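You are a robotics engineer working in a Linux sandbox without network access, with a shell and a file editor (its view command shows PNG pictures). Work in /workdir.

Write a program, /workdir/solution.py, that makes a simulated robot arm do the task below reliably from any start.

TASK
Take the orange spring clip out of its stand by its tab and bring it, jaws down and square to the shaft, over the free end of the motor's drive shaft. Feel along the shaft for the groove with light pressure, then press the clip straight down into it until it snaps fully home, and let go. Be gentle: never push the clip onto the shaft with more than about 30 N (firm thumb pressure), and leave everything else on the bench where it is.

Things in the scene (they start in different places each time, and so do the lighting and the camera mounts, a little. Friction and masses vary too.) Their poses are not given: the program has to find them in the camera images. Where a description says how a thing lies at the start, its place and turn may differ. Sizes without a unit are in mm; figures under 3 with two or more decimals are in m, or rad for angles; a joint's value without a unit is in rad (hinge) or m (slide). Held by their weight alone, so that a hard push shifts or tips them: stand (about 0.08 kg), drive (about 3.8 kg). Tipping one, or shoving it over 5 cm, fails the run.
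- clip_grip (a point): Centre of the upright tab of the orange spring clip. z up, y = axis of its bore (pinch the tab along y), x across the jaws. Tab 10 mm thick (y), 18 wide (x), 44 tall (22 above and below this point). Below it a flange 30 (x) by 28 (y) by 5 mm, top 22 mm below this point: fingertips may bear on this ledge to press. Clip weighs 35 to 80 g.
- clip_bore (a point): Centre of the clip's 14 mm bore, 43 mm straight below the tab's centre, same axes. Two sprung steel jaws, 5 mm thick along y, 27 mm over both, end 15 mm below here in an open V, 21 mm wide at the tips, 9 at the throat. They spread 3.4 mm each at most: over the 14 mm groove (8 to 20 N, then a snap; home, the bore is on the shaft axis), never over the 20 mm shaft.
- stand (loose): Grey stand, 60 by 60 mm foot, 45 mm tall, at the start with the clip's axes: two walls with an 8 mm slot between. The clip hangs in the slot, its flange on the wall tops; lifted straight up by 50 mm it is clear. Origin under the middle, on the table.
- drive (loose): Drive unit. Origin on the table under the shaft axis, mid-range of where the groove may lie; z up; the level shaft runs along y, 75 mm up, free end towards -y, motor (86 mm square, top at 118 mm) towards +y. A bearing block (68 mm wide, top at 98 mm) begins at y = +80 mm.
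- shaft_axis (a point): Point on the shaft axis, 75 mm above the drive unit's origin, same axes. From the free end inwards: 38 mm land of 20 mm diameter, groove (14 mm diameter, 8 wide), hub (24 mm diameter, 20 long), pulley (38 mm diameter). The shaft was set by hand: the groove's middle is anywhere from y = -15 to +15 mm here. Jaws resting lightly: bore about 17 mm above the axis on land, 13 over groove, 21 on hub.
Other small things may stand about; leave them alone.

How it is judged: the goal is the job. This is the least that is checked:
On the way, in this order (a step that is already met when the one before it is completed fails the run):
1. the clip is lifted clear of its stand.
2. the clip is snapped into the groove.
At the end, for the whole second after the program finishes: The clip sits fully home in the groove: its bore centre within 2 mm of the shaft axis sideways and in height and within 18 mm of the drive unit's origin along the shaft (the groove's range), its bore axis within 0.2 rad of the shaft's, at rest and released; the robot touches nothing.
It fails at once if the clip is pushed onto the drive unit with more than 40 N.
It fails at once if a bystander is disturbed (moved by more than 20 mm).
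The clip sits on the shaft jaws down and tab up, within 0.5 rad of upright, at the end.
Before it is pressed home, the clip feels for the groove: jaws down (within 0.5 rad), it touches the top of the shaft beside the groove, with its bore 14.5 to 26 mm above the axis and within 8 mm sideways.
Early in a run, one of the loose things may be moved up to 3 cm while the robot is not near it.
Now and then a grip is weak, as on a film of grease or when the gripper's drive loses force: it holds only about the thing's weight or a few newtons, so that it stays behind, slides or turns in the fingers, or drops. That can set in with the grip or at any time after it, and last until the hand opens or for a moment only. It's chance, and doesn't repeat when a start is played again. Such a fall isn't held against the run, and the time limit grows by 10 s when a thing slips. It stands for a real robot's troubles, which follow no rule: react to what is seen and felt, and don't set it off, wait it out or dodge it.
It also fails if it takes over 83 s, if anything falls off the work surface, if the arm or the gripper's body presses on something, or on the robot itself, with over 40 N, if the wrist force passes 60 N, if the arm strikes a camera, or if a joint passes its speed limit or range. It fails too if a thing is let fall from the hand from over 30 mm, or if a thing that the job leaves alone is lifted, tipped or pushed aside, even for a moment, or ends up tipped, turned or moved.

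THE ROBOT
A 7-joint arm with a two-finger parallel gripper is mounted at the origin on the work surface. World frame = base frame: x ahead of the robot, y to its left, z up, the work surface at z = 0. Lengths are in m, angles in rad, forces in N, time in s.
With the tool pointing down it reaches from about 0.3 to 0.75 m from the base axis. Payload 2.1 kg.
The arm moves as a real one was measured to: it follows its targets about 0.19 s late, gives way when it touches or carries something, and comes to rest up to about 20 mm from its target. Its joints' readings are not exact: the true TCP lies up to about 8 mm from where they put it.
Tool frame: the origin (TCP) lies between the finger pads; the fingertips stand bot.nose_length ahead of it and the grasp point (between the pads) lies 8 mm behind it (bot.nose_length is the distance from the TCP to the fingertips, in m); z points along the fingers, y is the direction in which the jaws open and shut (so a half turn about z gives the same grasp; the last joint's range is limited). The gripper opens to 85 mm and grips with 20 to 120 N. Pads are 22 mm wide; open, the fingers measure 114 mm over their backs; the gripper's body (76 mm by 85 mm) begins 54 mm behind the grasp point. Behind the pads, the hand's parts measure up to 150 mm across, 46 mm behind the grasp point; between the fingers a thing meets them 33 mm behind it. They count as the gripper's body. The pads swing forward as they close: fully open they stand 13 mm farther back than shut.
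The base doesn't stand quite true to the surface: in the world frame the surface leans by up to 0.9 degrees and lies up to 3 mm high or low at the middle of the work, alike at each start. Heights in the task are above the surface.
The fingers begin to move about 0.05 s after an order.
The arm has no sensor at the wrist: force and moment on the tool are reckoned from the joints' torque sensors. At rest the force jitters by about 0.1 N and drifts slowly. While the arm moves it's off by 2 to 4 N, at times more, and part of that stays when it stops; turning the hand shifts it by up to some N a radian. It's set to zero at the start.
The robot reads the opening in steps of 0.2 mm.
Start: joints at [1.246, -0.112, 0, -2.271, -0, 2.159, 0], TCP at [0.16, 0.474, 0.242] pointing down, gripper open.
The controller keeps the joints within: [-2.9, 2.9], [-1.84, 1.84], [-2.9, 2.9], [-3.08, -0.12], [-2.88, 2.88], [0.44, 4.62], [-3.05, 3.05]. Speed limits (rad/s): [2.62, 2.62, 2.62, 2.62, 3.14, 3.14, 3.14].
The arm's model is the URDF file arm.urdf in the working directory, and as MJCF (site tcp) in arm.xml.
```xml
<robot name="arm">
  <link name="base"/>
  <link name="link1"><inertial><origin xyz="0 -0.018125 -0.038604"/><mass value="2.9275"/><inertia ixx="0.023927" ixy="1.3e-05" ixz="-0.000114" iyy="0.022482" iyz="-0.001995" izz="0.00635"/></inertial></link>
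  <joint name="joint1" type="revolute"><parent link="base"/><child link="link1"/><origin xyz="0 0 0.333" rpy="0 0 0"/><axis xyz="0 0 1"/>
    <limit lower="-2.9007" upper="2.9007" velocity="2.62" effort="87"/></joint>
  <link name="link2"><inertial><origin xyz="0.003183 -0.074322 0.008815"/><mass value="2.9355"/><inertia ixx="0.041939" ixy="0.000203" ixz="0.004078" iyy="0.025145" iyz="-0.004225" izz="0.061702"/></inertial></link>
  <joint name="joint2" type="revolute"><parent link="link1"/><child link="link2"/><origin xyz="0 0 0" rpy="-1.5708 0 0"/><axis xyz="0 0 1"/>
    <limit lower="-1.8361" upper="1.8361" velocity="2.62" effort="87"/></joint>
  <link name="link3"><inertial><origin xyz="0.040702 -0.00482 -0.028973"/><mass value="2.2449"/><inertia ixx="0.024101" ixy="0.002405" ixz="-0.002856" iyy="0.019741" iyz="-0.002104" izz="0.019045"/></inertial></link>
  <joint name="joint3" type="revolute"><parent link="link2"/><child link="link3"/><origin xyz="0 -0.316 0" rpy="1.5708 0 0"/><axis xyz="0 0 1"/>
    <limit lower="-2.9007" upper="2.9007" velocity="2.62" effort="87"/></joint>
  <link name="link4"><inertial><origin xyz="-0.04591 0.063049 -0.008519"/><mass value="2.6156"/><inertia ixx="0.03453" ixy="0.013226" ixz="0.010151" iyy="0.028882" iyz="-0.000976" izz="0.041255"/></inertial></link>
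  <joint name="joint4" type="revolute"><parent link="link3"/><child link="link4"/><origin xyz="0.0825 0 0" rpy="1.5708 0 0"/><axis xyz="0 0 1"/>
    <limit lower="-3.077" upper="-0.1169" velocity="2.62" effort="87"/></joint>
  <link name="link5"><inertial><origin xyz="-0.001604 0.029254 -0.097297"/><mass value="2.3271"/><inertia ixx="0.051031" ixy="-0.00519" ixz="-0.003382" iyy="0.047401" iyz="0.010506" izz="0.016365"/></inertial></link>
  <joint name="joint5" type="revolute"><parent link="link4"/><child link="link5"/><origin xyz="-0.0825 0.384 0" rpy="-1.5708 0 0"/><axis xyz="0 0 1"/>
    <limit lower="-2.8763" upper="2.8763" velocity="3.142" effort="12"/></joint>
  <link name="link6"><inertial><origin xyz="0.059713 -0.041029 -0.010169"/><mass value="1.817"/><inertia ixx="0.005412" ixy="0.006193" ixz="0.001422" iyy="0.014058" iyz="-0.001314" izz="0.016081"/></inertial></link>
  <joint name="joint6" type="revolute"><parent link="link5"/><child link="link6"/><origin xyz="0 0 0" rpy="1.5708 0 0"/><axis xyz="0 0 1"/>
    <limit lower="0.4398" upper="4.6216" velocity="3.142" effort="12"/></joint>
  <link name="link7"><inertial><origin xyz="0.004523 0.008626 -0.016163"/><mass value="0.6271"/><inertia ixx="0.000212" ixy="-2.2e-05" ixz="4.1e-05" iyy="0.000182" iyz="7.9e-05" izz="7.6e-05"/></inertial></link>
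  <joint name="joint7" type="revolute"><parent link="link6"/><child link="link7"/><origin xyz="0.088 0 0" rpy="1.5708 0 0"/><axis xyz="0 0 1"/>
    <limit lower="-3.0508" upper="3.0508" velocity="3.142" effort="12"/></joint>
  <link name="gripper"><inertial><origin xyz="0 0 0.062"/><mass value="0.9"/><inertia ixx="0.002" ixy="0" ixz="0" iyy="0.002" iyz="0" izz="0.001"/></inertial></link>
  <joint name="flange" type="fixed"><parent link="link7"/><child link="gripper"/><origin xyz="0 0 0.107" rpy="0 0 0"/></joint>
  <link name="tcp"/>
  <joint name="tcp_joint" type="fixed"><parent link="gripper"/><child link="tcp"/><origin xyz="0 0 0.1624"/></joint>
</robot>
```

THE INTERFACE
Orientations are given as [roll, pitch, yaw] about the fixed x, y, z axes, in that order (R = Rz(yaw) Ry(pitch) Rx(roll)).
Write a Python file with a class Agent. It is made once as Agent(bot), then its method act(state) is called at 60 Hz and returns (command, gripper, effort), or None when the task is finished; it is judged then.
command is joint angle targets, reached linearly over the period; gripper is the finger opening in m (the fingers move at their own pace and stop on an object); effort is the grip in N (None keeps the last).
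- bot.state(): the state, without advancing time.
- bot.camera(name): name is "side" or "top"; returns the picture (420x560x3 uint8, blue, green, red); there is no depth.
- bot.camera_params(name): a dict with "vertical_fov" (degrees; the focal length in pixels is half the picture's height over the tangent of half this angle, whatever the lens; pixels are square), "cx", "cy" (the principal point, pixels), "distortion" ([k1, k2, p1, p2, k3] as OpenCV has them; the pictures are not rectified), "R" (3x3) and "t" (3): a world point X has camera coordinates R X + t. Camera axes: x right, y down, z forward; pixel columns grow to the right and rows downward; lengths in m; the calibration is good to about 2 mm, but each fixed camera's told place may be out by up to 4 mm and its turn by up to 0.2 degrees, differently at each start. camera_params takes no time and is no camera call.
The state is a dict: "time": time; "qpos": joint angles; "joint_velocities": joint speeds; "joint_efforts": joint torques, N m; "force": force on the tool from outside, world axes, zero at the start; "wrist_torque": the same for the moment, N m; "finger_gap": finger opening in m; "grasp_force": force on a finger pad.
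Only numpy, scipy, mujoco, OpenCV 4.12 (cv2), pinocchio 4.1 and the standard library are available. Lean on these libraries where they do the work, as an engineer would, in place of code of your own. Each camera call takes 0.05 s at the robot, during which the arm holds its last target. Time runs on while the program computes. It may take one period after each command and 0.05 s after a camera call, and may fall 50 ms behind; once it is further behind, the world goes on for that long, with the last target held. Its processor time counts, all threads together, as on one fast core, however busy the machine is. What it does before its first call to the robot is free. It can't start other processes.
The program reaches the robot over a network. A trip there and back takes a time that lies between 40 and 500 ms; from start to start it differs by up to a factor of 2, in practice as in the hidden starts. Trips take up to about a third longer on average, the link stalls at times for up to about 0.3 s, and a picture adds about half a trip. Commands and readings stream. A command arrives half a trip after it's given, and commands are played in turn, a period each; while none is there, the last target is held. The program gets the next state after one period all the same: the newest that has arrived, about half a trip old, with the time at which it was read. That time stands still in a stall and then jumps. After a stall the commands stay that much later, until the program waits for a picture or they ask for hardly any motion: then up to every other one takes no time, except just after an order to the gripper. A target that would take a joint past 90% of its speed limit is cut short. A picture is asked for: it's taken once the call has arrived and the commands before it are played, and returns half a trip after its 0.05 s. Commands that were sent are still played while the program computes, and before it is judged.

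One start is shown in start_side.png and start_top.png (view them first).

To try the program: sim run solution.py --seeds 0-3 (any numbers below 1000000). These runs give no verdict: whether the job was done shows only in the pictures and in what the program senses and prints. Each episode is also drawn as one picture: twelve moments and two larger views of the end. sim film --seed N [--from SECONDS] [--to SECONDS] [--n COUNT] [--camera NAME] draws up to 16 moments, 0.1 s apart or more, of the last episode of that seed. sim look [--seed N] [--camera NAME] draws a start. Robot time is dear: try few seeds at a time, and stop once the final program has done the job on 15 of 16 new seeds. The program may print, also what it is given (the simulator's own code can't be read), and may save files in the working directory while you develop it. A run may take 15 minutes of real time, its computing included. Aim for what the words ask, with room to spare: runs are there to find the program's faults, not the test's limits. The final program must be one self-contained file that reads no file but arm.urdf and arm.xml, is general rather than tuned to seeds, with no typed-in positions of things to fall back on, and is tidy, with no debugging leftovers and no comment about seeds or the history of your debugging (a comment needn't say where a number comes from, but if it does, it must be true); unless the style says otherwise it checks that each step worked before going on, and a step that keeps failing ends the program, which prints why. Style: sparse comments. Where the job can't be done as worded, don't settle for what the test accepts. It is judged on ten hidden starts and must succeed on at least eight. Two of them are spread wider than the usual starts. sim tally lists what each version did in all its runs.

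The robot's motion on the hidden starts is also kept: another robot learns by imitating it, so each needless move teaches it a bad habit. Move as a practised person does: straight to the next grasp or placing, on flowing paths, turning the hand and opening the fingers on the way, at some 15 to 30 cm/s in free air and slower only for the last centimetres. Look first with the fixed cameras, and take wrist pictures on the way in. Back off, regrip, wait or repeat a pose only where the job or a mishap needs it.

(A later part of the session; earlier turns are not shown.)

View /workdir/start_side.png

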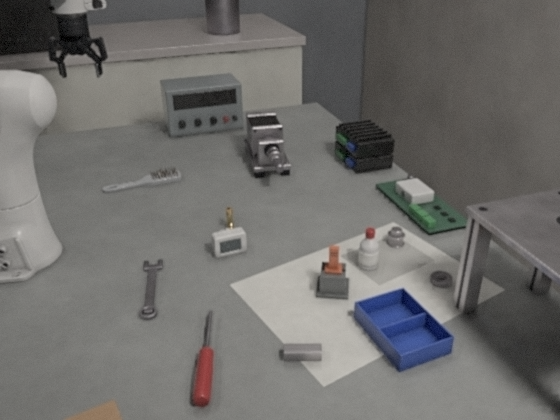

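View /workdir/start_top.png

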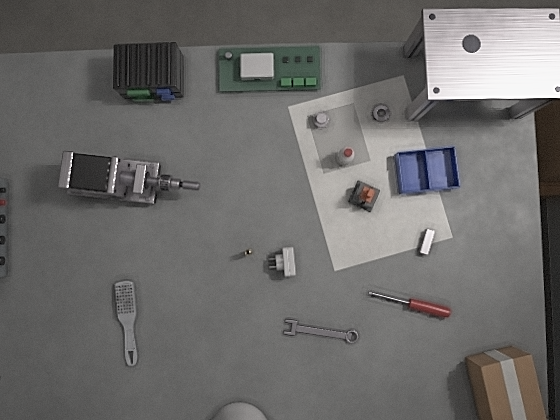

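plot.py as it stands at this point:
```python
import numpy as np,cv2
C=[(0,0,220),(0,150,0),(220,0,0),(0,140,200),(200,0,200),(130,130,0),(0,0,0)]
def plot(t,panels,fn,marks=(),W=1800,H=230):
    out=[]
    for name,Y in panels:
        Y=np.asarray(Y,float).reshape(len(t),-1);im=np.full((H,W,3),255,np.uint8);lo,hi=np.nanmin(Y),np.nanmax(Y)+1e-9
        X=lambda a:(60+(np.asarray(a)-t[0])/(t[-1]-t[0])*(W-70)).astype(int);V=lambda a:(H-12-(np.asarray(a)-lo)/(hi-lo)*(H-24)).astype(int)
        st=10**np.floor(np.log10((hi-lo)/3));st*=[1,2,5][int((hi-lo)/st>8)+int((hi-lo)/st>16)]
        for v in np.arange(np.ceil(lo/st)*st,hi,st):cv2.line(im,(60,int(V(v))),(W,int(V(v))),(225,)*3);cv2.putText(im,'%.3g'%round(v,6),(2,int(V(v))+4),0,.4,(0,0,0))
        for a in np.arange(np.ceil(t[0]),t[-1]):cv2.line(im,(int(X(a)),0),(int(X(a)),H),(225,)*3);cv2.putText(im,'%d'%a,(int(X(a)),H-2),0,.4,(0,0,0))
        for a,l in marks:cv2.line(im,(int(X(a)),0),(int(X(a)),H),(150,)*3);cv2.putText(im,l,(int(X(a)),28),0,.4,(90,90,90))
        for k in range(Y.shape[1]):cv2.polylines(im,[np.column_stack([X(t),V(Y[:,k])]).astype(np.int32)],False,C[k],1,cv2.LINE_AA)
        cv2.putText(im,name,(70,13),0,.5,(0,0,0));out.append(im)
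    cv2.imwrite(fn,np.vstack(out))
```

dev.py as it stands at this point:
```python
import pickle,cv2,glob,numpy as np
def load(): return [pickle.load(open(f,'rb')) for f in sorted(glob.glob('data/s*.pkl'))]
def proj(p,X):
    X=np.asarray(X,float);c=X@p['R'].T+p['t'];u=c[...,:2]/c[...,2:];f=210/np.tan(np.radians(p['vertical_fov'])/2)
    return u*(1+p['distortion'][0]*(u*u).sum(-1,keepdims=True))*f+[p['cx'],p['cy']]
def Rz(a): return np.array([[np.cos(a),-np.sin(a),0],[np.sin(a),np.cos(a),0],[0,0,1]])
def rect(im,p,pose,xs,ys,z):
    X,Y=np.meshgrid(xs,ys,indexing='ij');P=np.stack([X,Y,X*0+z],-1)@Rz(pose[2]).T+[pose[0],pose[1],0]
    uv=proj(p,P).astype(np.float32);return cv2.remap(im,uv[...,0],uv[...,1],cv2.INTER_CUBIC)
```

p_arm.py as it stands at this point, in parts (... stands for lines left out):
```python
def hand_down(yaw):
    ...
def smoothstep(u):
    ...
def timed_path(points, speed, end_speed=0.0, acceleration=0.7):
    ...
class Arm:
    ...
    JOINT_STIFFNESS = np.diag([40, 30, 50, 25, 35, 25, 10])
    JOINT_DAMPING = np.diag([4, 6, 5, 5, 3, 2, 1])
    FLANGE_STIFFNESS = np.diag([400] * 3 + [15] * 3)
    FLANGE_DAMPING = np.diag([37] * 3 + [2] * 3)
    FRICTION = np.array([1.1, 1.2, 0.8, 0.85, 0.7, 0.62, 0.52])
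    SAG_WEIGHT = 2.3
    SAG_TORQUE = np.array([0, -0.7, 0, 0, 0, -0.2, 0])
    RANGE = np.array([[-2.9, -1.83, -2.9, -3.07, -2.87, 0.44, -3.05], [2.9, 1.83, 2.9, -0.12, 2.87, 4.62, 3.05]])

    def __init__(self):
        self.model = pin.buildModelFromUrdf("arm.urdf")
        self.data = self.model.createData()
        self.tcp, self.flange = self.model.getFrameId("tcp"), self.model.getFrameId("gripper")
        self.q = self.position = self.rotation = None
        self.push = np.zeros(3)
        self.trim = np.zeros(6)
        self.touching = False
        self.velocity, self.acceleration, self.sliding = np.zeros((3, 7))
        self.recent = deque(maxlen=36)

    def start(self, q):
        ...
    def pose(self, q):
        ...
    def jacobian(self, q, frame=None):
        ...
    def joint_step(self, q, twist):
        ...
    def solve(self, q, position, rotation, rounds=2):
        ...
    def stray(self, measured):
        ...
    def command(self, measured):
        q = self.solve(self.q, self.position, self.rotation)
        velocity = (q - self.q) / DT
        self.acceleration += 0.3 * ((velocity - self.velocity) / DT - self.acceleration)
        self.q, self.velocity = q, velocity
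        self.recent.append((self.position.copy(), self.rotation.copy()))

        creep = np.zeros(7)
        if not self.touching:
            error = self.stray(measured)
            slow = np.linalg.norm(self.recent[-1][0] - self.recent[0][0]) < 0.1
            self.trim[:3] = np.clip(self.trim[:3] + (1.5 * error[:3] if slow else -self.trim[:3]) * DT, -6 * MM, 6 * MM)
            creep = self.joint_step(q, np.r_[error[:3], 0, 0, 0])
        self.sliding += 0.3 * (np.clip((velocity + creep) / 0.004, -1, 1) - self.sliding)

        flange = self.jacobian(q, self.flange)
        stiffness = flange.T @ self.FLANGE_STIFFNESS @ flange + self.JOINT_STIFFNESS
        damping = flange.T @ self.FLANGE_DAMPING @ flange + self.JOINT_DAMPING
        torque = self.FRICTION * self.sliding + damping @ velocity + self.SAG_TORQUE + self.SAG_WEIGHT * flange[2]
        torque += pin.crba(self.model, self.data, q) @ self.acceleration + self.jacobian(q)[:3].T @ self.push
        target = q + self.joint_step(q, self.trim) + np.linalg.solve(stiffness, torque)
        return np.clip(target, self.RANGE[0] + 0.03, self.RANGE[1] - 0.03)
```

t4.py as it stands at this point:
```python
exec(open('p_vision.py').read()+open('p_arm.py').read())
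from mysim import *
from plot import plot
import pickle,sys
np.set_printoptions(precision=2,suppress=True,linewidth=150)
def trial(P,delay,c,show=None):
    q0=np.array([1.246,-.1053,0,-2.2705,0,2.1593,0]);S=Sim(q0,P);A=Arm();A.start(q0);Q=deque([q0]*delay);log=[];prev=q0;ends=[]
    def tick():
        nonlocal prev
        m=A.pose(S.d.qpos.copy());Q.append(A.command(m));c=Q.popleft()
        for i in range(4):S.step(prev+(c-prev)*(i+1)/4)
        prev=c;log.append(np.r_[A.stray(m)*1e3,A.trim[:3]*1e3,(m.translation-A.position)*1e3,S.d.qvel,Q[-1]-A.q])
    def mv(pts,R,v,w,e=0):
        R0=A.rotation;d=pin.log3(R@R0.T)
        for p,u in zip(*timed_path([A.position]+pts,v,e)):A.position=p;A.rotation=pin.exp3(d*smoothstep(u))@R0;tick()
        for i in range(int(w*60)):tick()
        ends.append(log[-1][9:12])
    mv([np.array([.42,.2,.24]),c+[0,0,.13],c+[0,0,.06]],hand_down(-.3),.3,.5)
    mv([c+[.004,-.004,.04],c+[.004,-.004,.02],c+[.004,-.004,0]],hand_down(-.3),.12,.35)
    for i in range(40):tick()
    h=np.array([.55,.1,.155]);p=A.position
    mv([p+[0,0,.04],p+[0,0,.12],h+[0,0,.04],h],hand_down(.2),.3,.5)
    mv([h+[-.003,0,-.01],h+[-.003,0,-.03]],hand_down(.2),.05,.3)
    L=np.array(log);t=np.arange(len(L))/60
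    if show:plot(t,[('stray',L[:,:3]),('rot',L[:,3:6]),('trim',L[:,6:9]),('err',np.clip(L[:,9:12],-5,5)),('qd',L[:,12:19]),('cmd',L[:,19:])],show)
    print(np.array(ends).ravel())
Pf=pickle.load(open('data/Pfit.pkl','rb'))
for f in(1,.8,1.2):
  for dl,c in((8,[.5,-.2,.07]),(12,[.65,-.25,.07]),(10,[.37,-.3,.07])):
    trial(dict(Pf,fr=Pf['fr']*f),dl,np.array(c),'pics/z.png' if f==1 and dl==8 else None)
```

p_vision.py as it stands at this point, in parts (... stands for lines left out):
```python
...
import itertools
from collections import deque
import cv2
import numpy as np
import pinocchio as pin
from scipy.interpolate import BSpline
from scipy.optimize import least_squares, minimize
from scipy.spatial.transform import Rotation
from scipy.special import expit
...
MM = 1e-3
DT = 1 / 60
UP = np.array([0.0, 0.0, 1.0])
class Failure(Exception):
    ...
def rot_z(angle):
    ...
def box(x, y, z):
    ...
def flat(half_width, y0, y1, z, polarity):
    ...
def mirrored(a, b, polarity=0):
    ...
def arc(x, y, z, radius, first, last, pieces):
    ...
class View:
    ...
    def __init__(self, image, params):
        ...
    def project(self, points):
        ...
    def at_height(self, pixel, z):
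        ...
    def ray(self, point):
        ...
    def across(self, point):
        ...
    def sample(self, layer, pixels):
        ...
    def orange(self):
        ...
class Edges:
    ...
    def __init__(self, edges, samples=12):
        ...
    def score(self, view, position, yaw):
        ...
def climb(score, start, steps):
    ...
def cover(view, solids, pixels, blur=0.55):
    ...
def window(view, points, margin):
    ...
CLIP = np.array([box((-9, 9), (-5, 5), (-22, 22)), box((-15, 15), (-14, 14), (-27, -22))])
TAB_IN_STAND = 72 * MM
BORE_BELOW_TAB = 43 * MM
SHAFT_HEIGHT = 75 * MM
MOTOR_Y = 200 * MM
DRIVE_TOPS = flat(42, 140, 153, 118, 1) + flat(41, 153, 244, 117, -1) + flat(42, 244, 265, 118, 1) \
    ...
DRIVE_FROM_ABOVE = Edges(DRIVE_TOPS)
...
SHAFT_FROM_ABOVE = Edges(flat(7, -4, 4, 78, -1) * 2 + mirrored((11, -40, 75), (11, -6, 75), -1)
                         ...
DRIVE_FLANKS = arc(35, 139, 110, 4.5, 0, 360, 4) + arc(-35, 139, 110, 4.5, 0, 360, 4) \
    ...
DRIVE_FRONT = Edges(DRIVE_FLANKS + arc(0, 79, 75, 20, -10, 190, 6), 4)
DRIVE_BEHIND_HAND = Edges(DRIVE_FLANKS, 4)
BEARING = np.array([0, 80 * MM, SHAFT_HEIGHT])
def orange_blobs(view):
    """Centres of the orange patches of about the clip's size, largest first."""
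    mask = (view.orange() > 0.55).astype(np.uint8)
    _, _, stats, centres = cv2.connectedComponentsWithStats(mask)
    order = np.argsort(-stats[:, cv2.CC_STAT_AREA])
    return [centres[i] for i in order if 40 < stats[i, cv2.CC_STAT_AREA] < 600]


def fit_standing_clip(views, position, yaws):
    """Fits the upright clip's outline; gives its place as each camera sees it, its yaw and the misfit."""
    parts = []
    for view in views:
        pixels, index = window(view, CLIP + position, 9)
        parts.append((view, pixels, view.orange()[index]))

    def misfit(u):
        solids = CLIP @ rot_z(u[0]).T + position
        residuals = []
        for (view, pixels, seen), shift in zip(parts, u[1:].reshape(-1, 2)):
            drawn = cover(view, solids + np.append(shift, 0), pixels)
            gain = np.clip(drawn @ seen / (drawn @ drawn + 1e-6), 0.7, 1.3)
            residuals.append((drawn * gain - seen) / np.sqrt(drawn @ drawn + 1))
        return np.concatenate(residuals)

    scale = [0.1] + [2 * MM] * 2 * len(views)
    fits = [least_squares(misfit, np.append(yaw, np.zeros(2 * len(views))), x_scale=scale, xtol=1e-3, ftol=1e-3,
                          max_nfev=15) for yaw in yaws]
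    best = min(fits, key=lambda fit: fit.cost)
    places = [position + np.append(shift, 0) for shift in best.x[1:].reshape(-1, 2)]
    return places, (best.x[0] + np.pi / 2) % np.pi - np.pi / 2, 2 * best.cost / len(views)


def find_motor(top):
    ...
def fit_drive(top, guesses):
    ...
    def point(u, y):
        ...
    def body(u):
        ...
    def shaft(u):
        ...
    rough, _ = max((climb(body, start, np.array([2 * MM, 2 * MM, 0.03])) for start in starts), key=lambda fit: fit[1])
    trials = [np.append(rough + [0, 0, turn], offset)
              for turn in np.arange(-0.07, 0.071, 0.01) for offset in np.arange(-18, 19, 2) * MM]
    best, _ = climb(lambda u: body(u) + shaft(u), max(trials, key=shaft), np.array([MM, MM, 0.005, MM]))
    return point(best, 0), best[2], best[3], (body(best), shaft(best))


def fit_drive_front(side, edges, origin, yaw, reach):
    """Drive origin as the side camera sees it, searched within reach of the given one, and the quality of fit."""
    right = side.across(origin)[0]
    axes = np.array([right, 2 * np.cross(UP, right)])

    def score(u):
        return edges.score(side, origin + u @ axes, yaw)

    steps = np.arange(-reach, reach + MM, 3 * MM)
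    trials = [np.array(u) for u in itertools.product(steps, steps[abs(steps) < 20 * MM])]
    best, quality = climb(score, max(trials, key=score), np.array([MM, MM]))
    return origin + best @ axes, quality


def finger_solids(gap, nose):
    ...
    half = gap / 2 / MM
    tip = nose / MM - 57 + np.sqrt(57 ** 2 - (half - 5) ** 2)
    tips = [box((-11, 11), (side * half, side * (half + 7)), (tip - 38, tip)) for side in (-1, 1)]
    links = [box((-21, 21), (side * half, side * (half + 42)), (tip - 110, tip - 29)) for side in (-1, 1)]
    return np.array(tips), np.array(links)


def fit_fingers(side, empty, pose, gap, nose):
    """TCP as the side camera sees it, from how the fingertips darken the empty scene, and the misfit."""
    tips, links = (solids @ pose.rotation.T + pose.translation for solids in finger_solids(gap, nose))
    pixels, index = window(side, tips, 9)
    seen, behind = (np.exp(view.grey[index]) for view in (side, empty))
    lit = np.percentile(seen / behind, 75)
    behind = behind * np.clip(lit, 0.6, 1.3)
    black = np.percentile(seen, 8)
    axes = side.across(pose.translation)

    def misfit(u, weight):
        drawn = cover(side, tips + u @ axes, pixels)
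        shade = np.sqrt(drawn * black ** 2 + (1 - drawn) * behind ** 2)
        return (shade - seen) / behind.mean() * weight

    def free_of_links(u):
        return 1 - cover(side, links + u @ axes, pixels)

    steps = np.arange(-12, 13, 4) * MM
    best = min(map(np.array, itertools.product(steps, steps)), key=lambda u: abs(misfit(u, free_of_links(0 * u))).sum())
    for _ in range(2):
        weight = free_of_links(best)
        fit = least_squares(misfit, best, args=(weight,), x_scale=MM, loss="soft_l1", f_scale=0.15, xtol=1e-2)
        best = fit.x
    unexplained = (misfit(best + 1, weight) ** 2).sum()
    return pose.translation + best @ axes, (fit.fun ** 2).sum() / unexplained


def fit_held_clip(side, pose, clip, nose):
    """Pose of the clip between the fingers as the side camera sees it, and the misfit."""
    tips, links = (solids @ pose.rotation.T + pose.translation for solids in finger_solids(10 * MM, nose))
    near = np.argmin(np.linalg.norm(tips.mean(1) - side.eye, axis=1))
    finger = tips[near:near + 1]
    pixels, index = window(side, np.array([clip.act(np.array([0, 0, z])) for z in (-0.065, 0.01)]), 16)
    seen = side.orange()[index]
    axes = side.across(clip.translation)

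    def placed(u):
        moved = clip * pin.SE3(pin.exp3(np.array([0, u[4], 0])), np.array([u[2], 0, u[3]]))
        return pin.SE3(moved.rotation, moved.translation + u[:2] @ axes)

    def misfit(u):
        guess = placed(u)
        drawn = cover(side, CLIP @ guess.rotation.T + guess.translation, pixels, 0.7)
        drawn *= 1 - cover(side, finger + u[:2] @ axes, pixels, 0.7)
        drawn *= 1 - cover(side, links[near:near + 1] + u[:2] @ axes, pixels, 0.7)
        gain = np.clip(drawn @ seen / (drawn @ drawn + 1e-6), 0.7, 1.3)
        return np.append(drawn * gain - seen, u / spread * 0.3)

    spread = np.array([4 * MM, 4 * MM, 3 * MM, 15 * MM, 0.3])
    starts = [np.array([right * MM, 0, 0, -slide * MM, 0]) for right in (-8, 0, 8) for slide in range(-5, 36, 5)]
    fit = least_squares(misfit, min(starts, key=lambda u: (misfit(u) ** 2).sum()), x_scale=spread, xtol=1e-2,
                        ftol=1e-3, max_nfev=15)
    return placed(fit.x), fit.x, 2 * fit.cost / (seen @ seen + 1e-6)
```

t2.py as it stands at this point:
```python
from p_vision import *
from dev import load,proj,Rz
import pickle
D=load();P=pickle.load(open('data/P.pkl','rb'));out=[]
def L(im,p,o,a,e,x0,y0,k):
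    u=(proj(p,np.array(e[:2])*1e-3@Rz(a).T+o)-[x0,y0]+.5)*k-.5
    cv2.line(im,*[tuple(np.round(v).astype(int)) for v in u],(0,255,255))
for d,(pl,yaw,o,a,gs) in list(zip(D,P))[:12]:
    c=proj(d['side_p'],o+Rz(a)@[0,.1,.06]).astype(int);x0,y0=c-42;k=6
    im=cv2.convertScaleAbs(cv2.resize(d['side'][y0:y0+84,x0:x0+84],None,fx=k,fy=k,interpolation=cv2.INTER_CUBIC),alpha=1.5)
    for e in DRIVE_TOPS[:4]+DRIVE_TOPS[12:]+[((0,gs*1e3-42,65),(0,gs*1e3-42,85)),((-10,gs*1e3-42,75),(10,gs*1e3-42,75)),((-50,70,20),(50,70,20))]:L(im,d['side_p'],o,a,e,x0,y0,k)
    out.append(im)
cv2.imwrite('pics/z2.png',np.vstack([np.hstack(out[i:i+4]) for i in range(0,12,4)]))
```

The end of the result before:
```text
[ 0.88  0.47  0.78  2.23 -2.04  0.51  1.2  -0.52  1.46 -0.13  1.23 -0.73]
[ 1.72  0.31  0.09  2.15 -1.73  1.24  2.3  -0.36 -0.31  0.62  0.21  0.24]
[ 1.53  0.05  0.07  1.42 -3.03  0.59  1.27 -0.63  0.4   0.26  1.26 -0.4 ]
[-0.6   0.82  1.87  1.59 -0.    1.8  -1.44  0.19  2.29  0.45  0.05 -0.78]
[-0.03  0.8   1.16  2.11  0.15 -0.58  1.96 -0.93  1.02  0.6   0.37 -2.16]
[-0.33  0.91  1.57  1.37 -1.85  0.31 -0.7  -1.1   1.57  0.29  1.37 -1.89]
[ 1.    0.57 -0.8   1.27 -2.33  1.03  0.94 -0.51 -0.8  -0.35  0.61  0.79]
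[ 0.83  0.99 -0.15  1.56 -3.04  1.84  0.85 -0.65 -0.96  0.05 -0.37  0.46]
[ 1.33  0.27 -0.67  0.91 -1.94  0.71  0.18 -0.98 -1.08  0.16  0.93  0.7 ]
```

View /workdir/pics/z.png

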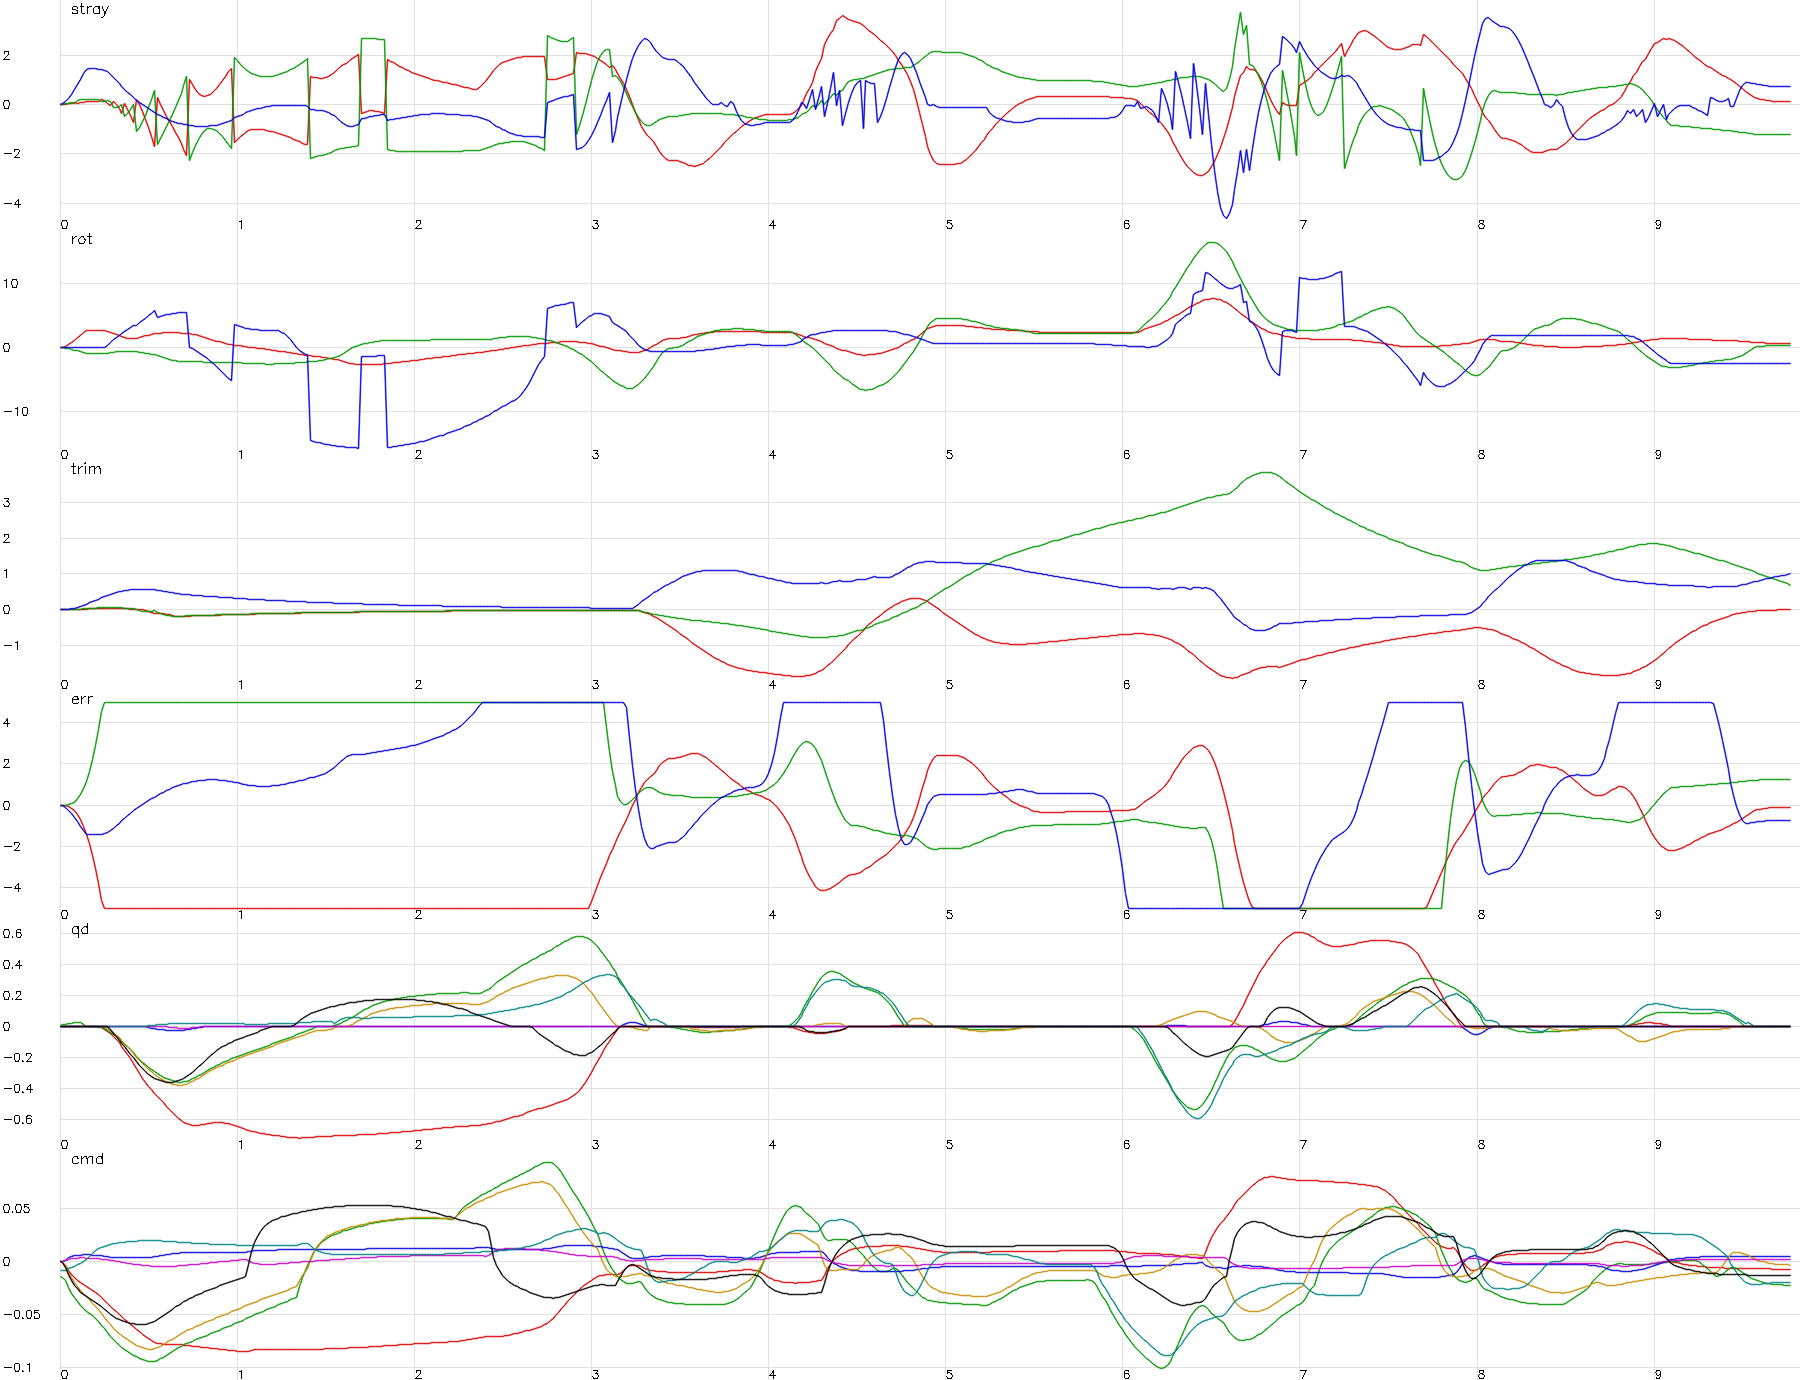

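```bash
cd /workdir; python - <<'E'
s=open('p_arm.py').read()
a=s.index("        creep = np.zeros(7)");b=s.index("        flange = self.jacobian(q, self.flange)")
s=s[:a]+'''        creep = np.zeros(7)
        if not self.touching:
            error = self.stray(measured)
            self.trim += G[0] * (G[1] * error - self.trim) * DT
            creep = G[2] * self.joint_step(q, error)
        heading = velocity + G[3] * self.acceleration + creep
        self.sliding += G[4] * (np.clip(heading / G[5], -1, 1) - self.sliding)

'''+s[b:]
s=s.replace("self.FRICTION * self.sliding + damping","G[6]*self.FRICTION * self.sliding + G[7]*damping").replace("torque += pin.crba","torque += G[8]*pin.crba")
open('p_arm.py','w').write(s)
s=open('t4.py').read()
s=s[:s.index("for f in(1")].replace("    print(np.array(ends).ravel())","    E=np.array(ends);return np.sqrt((E[1]**2).sum()*2+(E[3,:2]**2).sum()+(L[:,:3]**2).sum(1)[np.r_[230:310,355:385,-60:0]].mean()+.3*(E[[0,2]]**2).sum()),E")
s+='''
Pn=dict(P0,fr=Arm.FRICTION,m=2.3,b=Arm.SAG_TORQUE)
cases=[(Pf,8,[.5,-.2,.07]),(dict(Pf,fr=Pf['fr']*.85),12,[.65,-.25,.07]),(Pn,10,[.37,-.3,.07]),(dict(Pn,fr=Pn['fr']*1.15,m=3),8,[.55,-.15,.07])]
def cost(g,show=0):
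    global G;G=g;r=[trial(P,d,np.array(c),'pics/z.png' if show and i==0 else None) for i,(P,d,c) in enumerate(cases)]
    if show:[print(x[1].ravel()) for x in r]
    return np.mean([x[0] for x in r])
if __name__=='__main__':
  from multiprocessing import Pool
  g=np.array([3,.5,2,.05,.4,.006,1,1,1]);sd=np.array([1,1,1,1,.5,1,.15,.2,.5])*.5;rng=np.random.default_rng(0);print(cost(g))
  with Pool(4) as p:
    for it in range(8):
      X=g*np.exp(rng.normal(size=(16,9))*sd);X[:,4]=np.minimum(X[:,4],.6);c=np.array(p.map(cost,X));g=np.exp(np.log(X[np.argsort(c)[:4]]).mean(0));print(np.sort(c)[:4],g.round(4).tolist());sd*=.9
  print(cost(g,1))
'''
open('t4.py','w').write(s)
E
time OMP_NUM_THREADS=1 python t4.py
```

```text
3.7789103994578648
[2.71 3.22 3.38 3.41] [2.0976, 0.5169, 2.7052, 0.0356, 0.3839, 0.0057, 0.9471, 0.971, 0.9932]
[2.56 2.65 2.67 2.78] [2.0419, 0.4682, 2.1316, 0.0334, 0.3239, 0.0028, 0.9838, 0.8722, 0.9276]
[2.44 2.48 2.48 2.49] [1.8714, 0.4718, 2.4668, 0.0305, 0.3149, 0.0025, 0.9731, 0.8253, 0.9403]
[2.15 2.24 2.32 2.39] [1.7692, 0.4292, 2.4751, 0.0273, 0.3406, 0.0024, 0.9911, 0.7679, 0.7667]
[2.19 2.2  2.2  2.25] [1.3622, 0.4944, 2.1739, 0.0248, 0.3019, 0.0023, 1.0178, 0.7941, 0.8747]
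[1.88 1.96 1.99 2.01] [1.4032, 0.4604, 2.4216, 0.021, 0.3069, 0.002, 1.0177, 0.7498, 0.9339]
[1.73 1.81 1.83 1.93] [1.3138, 0.48, 2.8046, 0.0193, 0.3063, 0.0017, 1.0125, 0.7231, 0.9101]
[1.73 1.85 1.87 1.88] [1.2884, 0.4458, 3.2902, 0.0157, 0.3053, 0.0016, 1.0203, 0.7168, 0.9727]
[ 0.17 -0.96  0.98  0.65 -0.42 -0.08  0.56  0.94 -0.18  0.5   0.36 -0.2 ]
[ 0.17 -1.94  0.6   1.12 -0.12  1.25  1.04  1.09  0.17  0.69  0.2  -0.75]
[ 0.03 -0.54  0.51  0.19  0.13  0.05  0.34  0.19  0.32  0.13 -0.11 -0.13]
[-0.86  0.33 -0.6  -0.07  0.35 -0.38 -0.62 -0.43 -0.4  -0.29 -0.53 -0.5 ]
1.8547836827468698

real	1m10.229s
user	4m0.344s
sys	0m2.716s
```

```bash
cd /workdir; python - <<'E'
s=open('p_arm.py').read()
for a,b in (("G[0] * (G[1] * error - self.trim) * DT","1.3 * (0.45 * error - self.trim) * DT"),("G[2]","3"),("G[3]","0.02"),("G[4]","0.3"),("G[5]","0.002"),("G[6]*",""),("G[7]*","0.75 * "),("G[8]*","")): s=s.replace(a,b)
s=s.replace("    def __init__(self):\n        self.model","    def __init__(self):\n        self.model")
open('p_arm.py','w').write(s)
E
cat > p_task.py <<'E'


class Survey:
    """Kalman filter for the small errors of joints, cameras and bench, and for where the things are."""

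    SPREAD = {"joints": [0.003] * 7, "top": [2 * MM] * 3 + [0.0014] * 3, "side": [2 * MM] * 3 + [0.0014] * 3,
              "bench": [2 * MM, 0.008, 0.008], "clip": [0.05] * 2, "drive": [0.05] * 2,
              "held": [1.5 * MM, 0.5 * MM, 2.5 * MM]}

    def __init__(self):
        ends = np.cumsum([len(spread) for spread in self.SPREAD.values()])
        self.slot = {name: slice(end - len(spread), end) for (name, spread), end in zip(self.SPREAD.items(), ends)}
        self.x = np.zeros(ends[-1])
        self.covariance = np.diag(np.concatenate(list(self.SPREAD.values())) ** 2)

    def forget(self, name):
        slot = self.slot[name]
        self.x[slot] = self.covariance[slot, :] = self.covariance[:, slot] = 0
        self.covariance[slot, slot] = np.diag(np.square(self.SPREAD[name]))

    def link(self, **blocks):
        """Matrix that turns the filter's state into a point's displacement."""
        matrix = np.zeros((3, len(self.x)))
        for name, block in blocks.items():
            matrix[:, self.slot[name]] = block
        return matrix

    def on_bench(self, name, point):
        return self.link(bench=np.outer(UP, [1, point[0] - 0.5, point[1]]), **{name: np.eye(3, 2)})

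    def through(self, camera, view, point, link):
        return link + self.link(**{camera: np.hstack([np.eye(3), pin.skew(view.eye - point)])})

    def observe(self, camera, view, point, link, seen, noise):
        axes = view.across(point)
        h = axes @ self.through(camera, view, point, link)
        gain = self.covariance @ h.T @ np.linalg.inv(h @ self.covariance @ h.T + np.eye(2) * noise ** 2)
        self.x += gain @ (axes @ (seen - point) - h @ self.x)
        self.covariance -= gain @ h @ self.covariance


class Slipped(Exception):
    """The clip is no longer properly between the fingers."""


class Agent:
    TRAVEL = 0.28
    OPEN = 38 * MM
    GRIP = 80
    LEDGE_CLEARANCE = 4 * MM
    FEEL_FORCE = 3.5
    PRESS_LIMIT = 26
    ATTEMPTS = 4

    def __init__(self, bot):
        self.bot = bot
        self.arm = Arm()
        self.survey = Survey()
        self.nose = bot.nose_length
        self.gap = self.OPEN
        self.held = None
        self.forces, self.track = deque(maxlen=6), deque(maxlen=12)
        self.script = self.job()

    def act(self, state):
        self.sense(state)
        try:
            next(self.script)
        except StopIteration:
            return None
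        except Failure as failure:
            print("Stopped:", failure)
            return None
        return self.arm.command(self.hand), self.gap, self.GRIP

    def sense(self, state):
        self.state = state
        self.hand = self.arm.pose(np.asarray(state["qpos"]))
        if not self.track or state["time"] > self.track[-1][0]:
            self.forces.append(state["force"])
            self.track.append(np.r_[state["time"], self.hand.translation])
        self.force = np.mean(self.forces, axis=0)
        change = self.track[-1] - self.track[0]
        self.speed = change[1:] / max(change[0], DT)

    def look(self, camera):
        view = View(self.bot.camera(camera), self.bot.camera_params(camera))
        self.sense(self.bot.state())
        return view

    # Motion

    def tick(self):
        yield
        if self.held is not None and self.state["finger_gap"] < 6 * MM:
            raise Slipped("the clip slid out of the fingers")

    def wait(self, done, limit):
        for _ in range(round(limit / DT)):
            if done():
                return True
            yield from self.tick()
        return done()

    def move(self, points, rotation=None, speed=TRAVEL, end_speed=0.0, turn=(0, 0.9), stop=lambda: False):
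        """Follows a rounded path, turning over the given part of it; False if stopped on the way."""
        arm = self.arm
        first = arm.rotation
        swing = pin.log3((first if rotation is None else rotation) @ first.T)
        for position, share in zip(*timed_path([arm.position, *points], speed, end_speed)):
            arm.position = position
            arm.rotation = pin.exp3(swing * smoothstep((share - turn[0]) / (turn[1] - turn[0]))) @ first
            yield from self.tick()
            if stop():
                return False
        return True

    def settle(self, tolerance=3 * MM, limit=0.9):
        def arrived():
            return np.linalg.norm(self.hand.translation - self.arm.position) < tolerance \
                and np.linalg.norm(self.speed) < 0.012

        yield from self.wait(arrived, limit)

    def brake(self):
        arm = self.arm
        step = arm.jacobian(arm.q)[:3] @ arm.velocity * DT
        push, arm.touching = arm.push, False
        for share in np.linspace(1, 0, 15):
            arm.position, arm.push = arm.position + share * step, share * push
            yield

    def fingers_to(self, gap, speed):
        while self.gap != gap:
            self.gap = float(np.clip(gap, self.gap - speed * DT, self.gap + speed * DT))
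            yield

    def hand_link(self, q, **more):
        return self.survey.link(joints=self.arm.jacobian(q)[:3], **more)

    def aim(self, clip, held):
        """TCP position and rotation, by the joint readings, that put a clip held this way at the given pose."""
        hand = clip * held.inverse()
        q = self.arm.solve(self.arm.q, hand.translation, hand.rotation, 12)
        return hand.translation - self.hand_link(q, held=hand.rotation) @ self.survey.x, hand.rotation

    # Finding things

    def locate(self, name, point):
        return point + self.survey.on_bench(name, point) @ self.survey.x

    def as_seen(self, camera, view, name, point):
        return point + self.survey.through(camera, view, point, self.survey.on_bench(name, point)) @ self.survey.x

    def note(self, camera, view, name, point, seen, noise=MM):
        self.survey.observe(camera, view, point, self.survey.on_bench(name, point), seen, noise)

    def find_clip(self, top, side):
        fits = []
        for blob in orange_blobs(top):
            guess = top.at_height(blob, 0.06) * [1, 1, 0] + TAB_IN_STAND * UP
            if 0.25 < np.linalg.norm(guess[:2]) < 0.85 and any(
                    np.linalg.norm(other - side.project(guess)) < 20 for other in orange_blobs(side)):
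                fits.append(fit_standing_clip([top, side], guess, [-1.2, -0.4, 0.4, 1.2]))
        if not fits or min(fit[2] for fit in fits) > 0.25:
            return False
        (from_top, from_side), self.clip_yaw, _ = min(fits, key=lambda fit: fit[2])
        self.clip_point = from_top
        self.survey.forget("clip")
        self.note("top", top, "clip", from_top, from_top)
        self.note("side", side, "clip", from_top, from_side)
        return True

    def recheck_clip(self, side):
        """Confirms from the side that the clip stands in its stand, and follows it if it has been moved."""
        expected = self.as_seen("side", side, "clip", self.clip_point)
        guesses = [side.at_height(blob, 0.068) * [1, 1, 0] + TAB_IN_STAND * UP for blob in orange_blobs(side)]
        guesses = [guess for guess in guesses if np.linalg.norm(guess - expected) < 0.06]
        if not guesses:
            return False
        (seen,), yaw, misfit = fit_standing_clip([side], guesses[0], [self.clip_yaw])
        if misfit > 0.25:
            return False
        if np.linalg.norm(side.across(seen) @ (seen - expected)) > 2.5 * MM:
            self.survey.forget("clip")
            self.clip_point, self.clip_yaw = seen, yaw
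        self.note("side", side, "clip", self.clip_point, seen)
        return True

    def find_drive(self, top, side):
        origin, yaw, groove, quality = fit_drive(top, find_motor(top))
        if quality[0] < 1.3 or quality[1] < 0.8:
            return False
        self.drive, self.groove = pin.SE3(rot_z(yaw), origin), groove
        self.drive_yaw = yaw
        self.survey.forget("drive")
        bearing = self.drive.act(BEARING)
        self.note("top", top, "drive", bearing, bearing)
        expected = self.as_seen("side", side, "drive", bearing)
        seen, quality = fit_drive_front(side, DRIVE_FRONT, origin + expected - bearing, yaw, 12 * MM)
        if quality > 1.0:
            self.note("side", side, "drive", bearing, bearing + seen - origin)
        return True

    def drive_has_moved(self, side):
        bearing = self.drive.act(BEARING)
        expected = self.drive.translation + self.as_seen("side", side, "drive", bearing) - bearing
        seen, quality = fit_drive_front(side, DRIVE_BEHIND_HAND, expected, self.drive_yaw, 33 * MM)
        moved = np.linalg.norm(side.across(seen) @ (seen - expected)) > 3 * MM
        return moved and quality > DRIVE_BEHIND_HAND.score(side, expected, self.drive_yaw) + 0.4

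    def recheck_drive(self):
        top = self.look("top")
        if DRIVE_FROM_ABOVE.score(top, self.drive.translation, self.drive_yaw) < 0.8 * self.drive_quality:
            self.find_drive(top, self.look("side"))

    def find_fingers(self, side):
        link = self.hand_link(self.state["qpos"])
        point = self.hand.translation
        expected = point + self.survey.through("side", side, point, link) @ self.survey.x
        seen, misfit = fit_fingers(side, self.empty, pin.SE3(self.hand.rotation, expected),
                                   self.state["finger_gap"], self.nose)
        if misfit < 0.3:
            self.survey.observe("side", side, point, link, seen, MM)

    def find_held_clip(self, side):
        """Measures how the clip sits between the fingers; gives the centre of its flange as the camera sees it."""
        q = self.state["qpos"]
        flange = np.array([0, 0, -24.5 * MM])
        shift = self.survey.through("side", side, self.hand.translation, self.hand_link(q)) @ self.survey.x
        hand = pin.SE3(self.hand.rotation, self.hand.translation + shift)
        clip, u, misfit = fit_held_clip(side, hand, hand * self.held, self.nose)
        if misfit > 0.4:
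            raise Slipped("the clip does not show below the fingers")
        tilt = u[4] if abs(u[4]) > 0.12 else 0.0
        turned = self.held.rotation @ pin.exp3(np.array([0, tilt, 0]))
        at_flange = (self.held * pin.SE3(pin.exp3(np.array([0, u[4], 0])), np.array([u[2], 0, u[3]]))).act(flange)
        self.held = pin.SE3(turned, at_flange - turned @ flange)
        self.survey.forget("held")
        self.survey.observe("side", side, self.hand.act(at_flange), self.hand_link(q, held=self.hand.rotation),
                            clip.act(flange), MM)

    def over_shaft(self, along, height):
        """Hand pose that has the bore this far along the shaft from the groove and this high above the axis."""
        bore = self.locate("drive", self.drive.act(np.array([0, self.groove + along, SHAFT_HEIGHT + height])))
        return self.aim(pin.SE3(self.drive.rotation, bore + BORE_BELOW_TAB * UP), self.held)

    # The job

    def job(self):
        self.arm.start(np.asarray(self.state["qpos"]))
        for _ in range(self.ATTEMPTS):
            top, self.empty = self.look("top"), self.look("side")
            if self.find_clip(top, self.empty) and self.find_drive(top, self.empty):
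                break
        else:
            raise Failure("the cameras do not show both the clip in its stand and the drive")
        self.drive_quality = DRIVE_FROM_ABOVE.score(top, self.drive.translation, self.drive_yaw)

        for _ in range(self.ATTEMPTS):
            try:
                yield from self.pick()
                yield from self.carry()
                yield from self.fit_clip()
                yield from self.let_go()
                return
            except Slipped as slip:
                print("Trying again:", slip)
                self.held = None
                yield from self.brake()
                yield from self.fingers_to(self.OPEN, 0.15)
        raise Failure("the clip keeps slipping from the fingers")

    def grasp_pose(self):
        held = pin.SE3(hand_down(0), np.array([0, 0, self.nose + self.LEDGE_CLEARANCE - 22 * MM]))
        self.survey.forget("held")
        return *self.aim(pin.SE3(rot_z(self.clip_yaw), self.locate("clip", self.clip_point)), held), held

    def pick(self):
        grasp, rotation, _ = self.grasp_pose()
        hover, start = grasp + 62 * MM * UP, self.arm.position
        if np.linalg.norm((hover - start)[:2]) > 0.15:
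            middle = (start + hover) / 2
            middle[:2] *= max(1, 0.42 / np.linalg.norm(middle[:2]))
            middle[2] = max(start[2], 0.2)
            yield from self.move([middle, hover + 0.06 * UP, hover], rotation)
        else:
            yield from self.move([np.append(start[:2], max(start[2], hover[2])), hover], rotation)
        yield from self.settle()

        side = self.look("side")
        if not self.recheck_clip(side):
            raise Failure("the clip is not in its stand")
        self.find_fingers(side)
        grasp, rotation, held = self.grasp_pose()
        free = self.force[2]
        if not (yield from self.move([grasp + 50 * MM * UP, grasp + 36 * MM * UP, grasp], rotation, 0.12, turn=(0, 0.5),
                                     stop=lambda: self.force[2] - free > 8)):
            raise Slipped("a finger met something on the way down")
        yield from self.settle(1.5 * MM, 0.6)

        yield from self.fingers_to(0, 0.08)
        yield from self.wait(lambda: self.state["grasp_force"] > self.GRIP / 2, 0.7)
        if not 8 * MM < self.state["finger_gap"] < 12 * MM:
            raise Slipped("the fingers did not close on the tab")
        self.held = held
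        self.recheck_drive()

    def carry(self):
        hover, rotation = self.over_shaft(-20 * MM, 45 * MM)
        start = self.arm.position
        lifted = np.append(start[:2], max(start[2] + 0.1, hover[2] + 0.02))
        yield from self.move([start + 0.04 * UP, lifted, hover + 0.035 * UP, hover], rotation, turn=(0.25, 0.9))
        yield from self.settle()

    def fit_clip(self):
        side = self.look("side")
        if self.drive_has_moved(side):
            raise Failure("the drive has moved")
        self.find_held_clip(side)
        yield from self.touch_down(-20 * MM)
        yield from self.feel()
        yield from self.press()

    def touch_down(self, along):
        arm = self.arm
        near, rotation = self.over_shaft(along, 25 * MM)
        pace = 0.014
        yield from self.move([(near + arm.position) / 2 * UP + near * [1, 1, 0], near], rotation, 0.06, pace)
        self.unloaded = self.force
        for _ in range(round(25 * MM / pace / DT)):
            if self.force[2] - self.unloaded[2] > 2.5:
                break
            arm.position = arm.position - pace * DT * UP
            yield from self.tick()
        else:
            raise Failure("the clip does not meet the shaft")
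        self.land = self.hand.translation[2]
        arm.touching = True

    def bear_down(self, force, level):
        """One period of pushing down with the given force while giving way across the shaft."""
        arm = self.arm
        arm.push = arm.push + 0.15 * (-force * UP - arm.push)
        arm.position = arm.position + 0.15 * (level - arm.position[2]) * UP
        across = self.drive.rotation[:, 0]
        arm.trim[:3] += 2.5 * DT * across * (across @ (self.hand.translation - arm.position - arm.trim[:3]))
        yield from self.tick()

    def feel(self):
        arm = self.arm
        axis = self.drive.rotation[:, 1]
        groove = self.over_shaft(0, 0)[0] @ axis
        force, pace = self.FEEL_FORCE, 0.0
        while arm.position @ axis < groove + 28 * MM:
            pace = min(pace + 0.08 * DT, 0.016)
            arm.position = arm.position + pace * DT * axis
            force = np.clip(force + 2 * DT * (self.FEEL_FORCE - self.force[2] + self.unloaded[2]), 2, 7)
            yield from self.bear_down(force, self.land)
            lag = (arm.position - self.hand.translation) @ axis
            if lag > 7 * MM and self.speed @ axis < 0.004 and (self.unloaded - self.force) @ axis > 3:
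                return
        raise Failure("no groove")

    def press(self):
        arm = self.arm
        axis = self.drive.rotation[:, 1]
        wall = self.hand.translation @ axis
        level = self.hand.translation[2]
        force = -arm.push[2]
        for _ in range(round(5 / DT)):
            arm.position = arm.position + 0.15 * (wall - MM - arm.position @ axis) * axis
            load = self.force[2] - self.unloaded[2]
            depth = self.land - self.hand.translation[2]
            if depth > 13 * MM and abs(self.speed[2]) < 0.004 and load > 9 or load > self.PRESS_LIMIT - 2:
                break
            force += 10 * DT
            yield from self.bear_down(force, level)
        push = arm.push
        start = arm.position + arm.trim[:3]
        arm.trim[:] = 0
        for share in smoothstep(np.linspace(0, 1, 20)):
            arm.push = (1 - share) * push
            arm.position = start + share * (self.hand.translation - start)
            yield from self.tick()
        side = self.look("side")

    def let_go(self):
        self.held = None
        self.gap = self.state["finger_gap"]
        yield from self.fingers_to(32 * MM, 0.1)
        if not (yield from self.wait(lambda: self.state["finger_gap"] > 22 * MM, 1.5)):
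            raise Failure("the fingers do not open")
        self.arm.touching = False
        yield from self.move([self.arm.position + 0.08 * UP], speed=0.2)
        yield from self.settle(5 * MM)
E
cat > p_dev.py <<'E'

import pickle as _pk,time as _tm,sys as _sys
np.set_printoptions(precision=3,suppress=True,linewidth=160)
_OUT=[]
def _spy(name,fmt):
    f=globals()[name]
    def g(*a,**k):
        t=_tm.process_time();r=f(*a,**k);_OUT.append('%s %s cpu %.2f'%(name,fmt(r,a),_tm.process_time()-t));return r
    globals()[name]=g
_spy('fit_standing_clip',lambda r,a:(np.round(np.array(r[0])[:,:2]*1e3,1).tolist(),round(float(r[1]),2),round(float(r[2]),3)))
_spy('fit_drive',lambda r,a:(r[0][:2]*1e3,round(float(r[1]),3),round(float(r[2])*1e3,1),np.array(r[3])))
_spy('fit_drive_front',lambda r,a:((a[0].across(r[0])@(r[0]-a[2])*1e3).round(1),round(float(r[1]),2)))
_spy('fit_fingers',lambda r,a:(((r[0]-a[2].translation)*1e3).round(1),round(float(r[1]),3)))
_spy('fit_held_clip',lambda r,a:((r[1]*[1e3,1e3,1e3,1e3,1]).round(2),round(float(r[2]),3)))
_Base=Agent
class Agent(_Base):
    def __init__(s,bot): s.L=[];s.P=[];super().__init__(bot);s.tag=''
    def look(s,c):
        v=super().look(c);s.P.append((s.tag,c,v.image,s.bot.camera_params(c),s.state,getattr(s,'held',None) and s.held.homogeneous,s.survey.x.copy()));return v
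    def act(s,st):
        try: r=super().act(st)
        except Exception:
            import traceback;print(traceback.format_exc());r=None
        g=s.script;n=[]
        while g is not None and g.gi_frame: n.append(g.gi_code.co_name);g=g.gi_yieldfrom
        n=[x for x in n if x not in('job','tick','wait','bear_down','fit_clip')];tag='.'.join(n[-2:])
        if tag!=s.tag and r is not None:s.tag=tag
        for o in _OUT:s.L and s.L[-1].setdefault('out',[]).append(o);print('%.1f'%st['time'],o)
        _OUT.clear()
        if r is None:
            s.tag='end';s.look('side');s.look('top');me=_tm.time_ns()%10**9;print('log',me)
            _pk.dump((s.L,s.P,dict(drive=s.drive.homogeneous,groove=s.groove,x=s.survey.x,clip=s.clip_point,yaw=s.clip_yaw)),open('data/r_%d.pkl'%me,'wb'))
        else: s.L.append(dict(st,cmd=r[0],gapc=r[1],des=s.arm.position.copy(),desq=s.arm.q,push=s.arm.push.copy(),trim=s.arm.trim.copy(),tag=s.tag,p=s.hand.translation.copy(),R=s.hand.rotation.copy(),Rd=s.arm.rotation.copy()))
        return r
E
cat > mk.sh <<'E'
cat p_vision.py p_arm.py p_task.py > solution.py; cat solution.py p_dev.py > devrun.py
E
cat > show.py <<'E'
import pickle,sys,numpy as np,cv2
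from plot import plot
from dev import proj
from solution import Arm,pin
L,P,I=pickle.load(open('data/r_%s.pkl'%sys.argv[1],'rb'));t0=float(sys.argv[2]) if len(sys.argv)>2 else .1
L=[l for l in L if l['time']>t0];A=lambda n:np.array([l[n] for l in L]);t=A('time');R=I['drive'][:3,:3];o=I['drive'][:3,3]+R[:,1]*I['groove']
mk=[(t[i],L[i]['tag'].split('.')[0 if 'move' in L[i]['tag'] or 'settle' in L[i]['tag'] else -1]) for i in range(1,len(L)) if L[i]['tag']!=L[i-1]['tag']]
pl=(A('p')-o)@R*1e3;dl=(A('des')-o)@R*1e3;ro=np.array([pin.log3(l['R']@l['Rd'].T) for l in L])
plot(t,[('p-des',np.clip(pl-dl,-10,10)),('rot',np.clip(ro,-.03,.03)),('F',A('force')@R),('push,trim',np.c_[A('push')[:,2],A('trim')[:,:3]@R*1e3]),('x,y,z-110',np.clip(pl-[0,0,110],-30,30)),('gap,gf',np.c_[A('finger_gap')*1e3,A('grasp_force')]),('qd',A('joint_velocities'))],'pics/z.png',mk,H=200)
k=Arm();out=[]
for tag,c,im,pr,st,*_ in P[2:]:
    w=k.pose(st['qpos']).translation-[0,0,.02 if tag!='end' else .08];x,y=proj(pr,w).astype(int);im=cv2.copyMakeBorder(im,60,60,60,60,0);z=cv2.convertScaleAbs(cv2.resize(im[y+20:y+100,x+20:x+100],None,fx=5,fy=5,interpolation=cv2.INTER_CUBIC),alpha=1.4)
    cv2.putText(z,'%s %.1f'%(tag,st['time']),(5,15),0,.6,(0,255,255))
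    if c=='side':out.append(z)
out+=[z*0]*(-len(out)%4)
cv2.imwrite('pics/z2.png',np.vstack([np.hstack(out[i:i+4]) for i in range(0,len(out),4)]))
E
sh mk.sh; sim run devrun.py --seeds 3
```

```text
seed 3: ran (18.32 s, 1.63 s of it while the program computed)
  peaks (forces smoothed over 0.04 s; joint_speed as a share of its limit): {'wrist_N': 14.72, 'joint_speed': 0.31}
  printed:
    0.0 fit_standing_clip ([[424.1, -190.8], [422.2, -197.1]], 0.25, 0.057) cpu 0.34
    0.0 fit_drive (array([442.009, 101.329]), 0.05, 12.8, array([2.635, 2.149])) cpu 0.09
    0.0 fit_drive_front (array([ 0.7, -4.6]), 2.25) cpu 0.01
    4.6 fit_standing_clip ([[422.1, -197.6]], 0.2, 0.044) cpu 0.03
    4.6 fit_fingers (array([-1. ,  1. ,  1.3]), 0.069) cpu 0.04
    6.5 fit_drive (array([462.184,  93.157]), 0.047, 13.0, array([2.674, 2.014])) cpu 0.13
    6.5 fit_drive_front (array([ 0.5, -2.8]), 1.28) cpu 0.02
    9.6 fit_drive_front (array([ 1.8, -0.2]), 2.18) cpu 0.05
    9.6 fit_held_clip (array([-4.14, -1.54,  0.8 , -5.05, -0.1 ]), 0.082) cpu 0.10
    log 458772813
seed 3 drawn, picture: /workdir/pics/film_18_3.png
1 run
```

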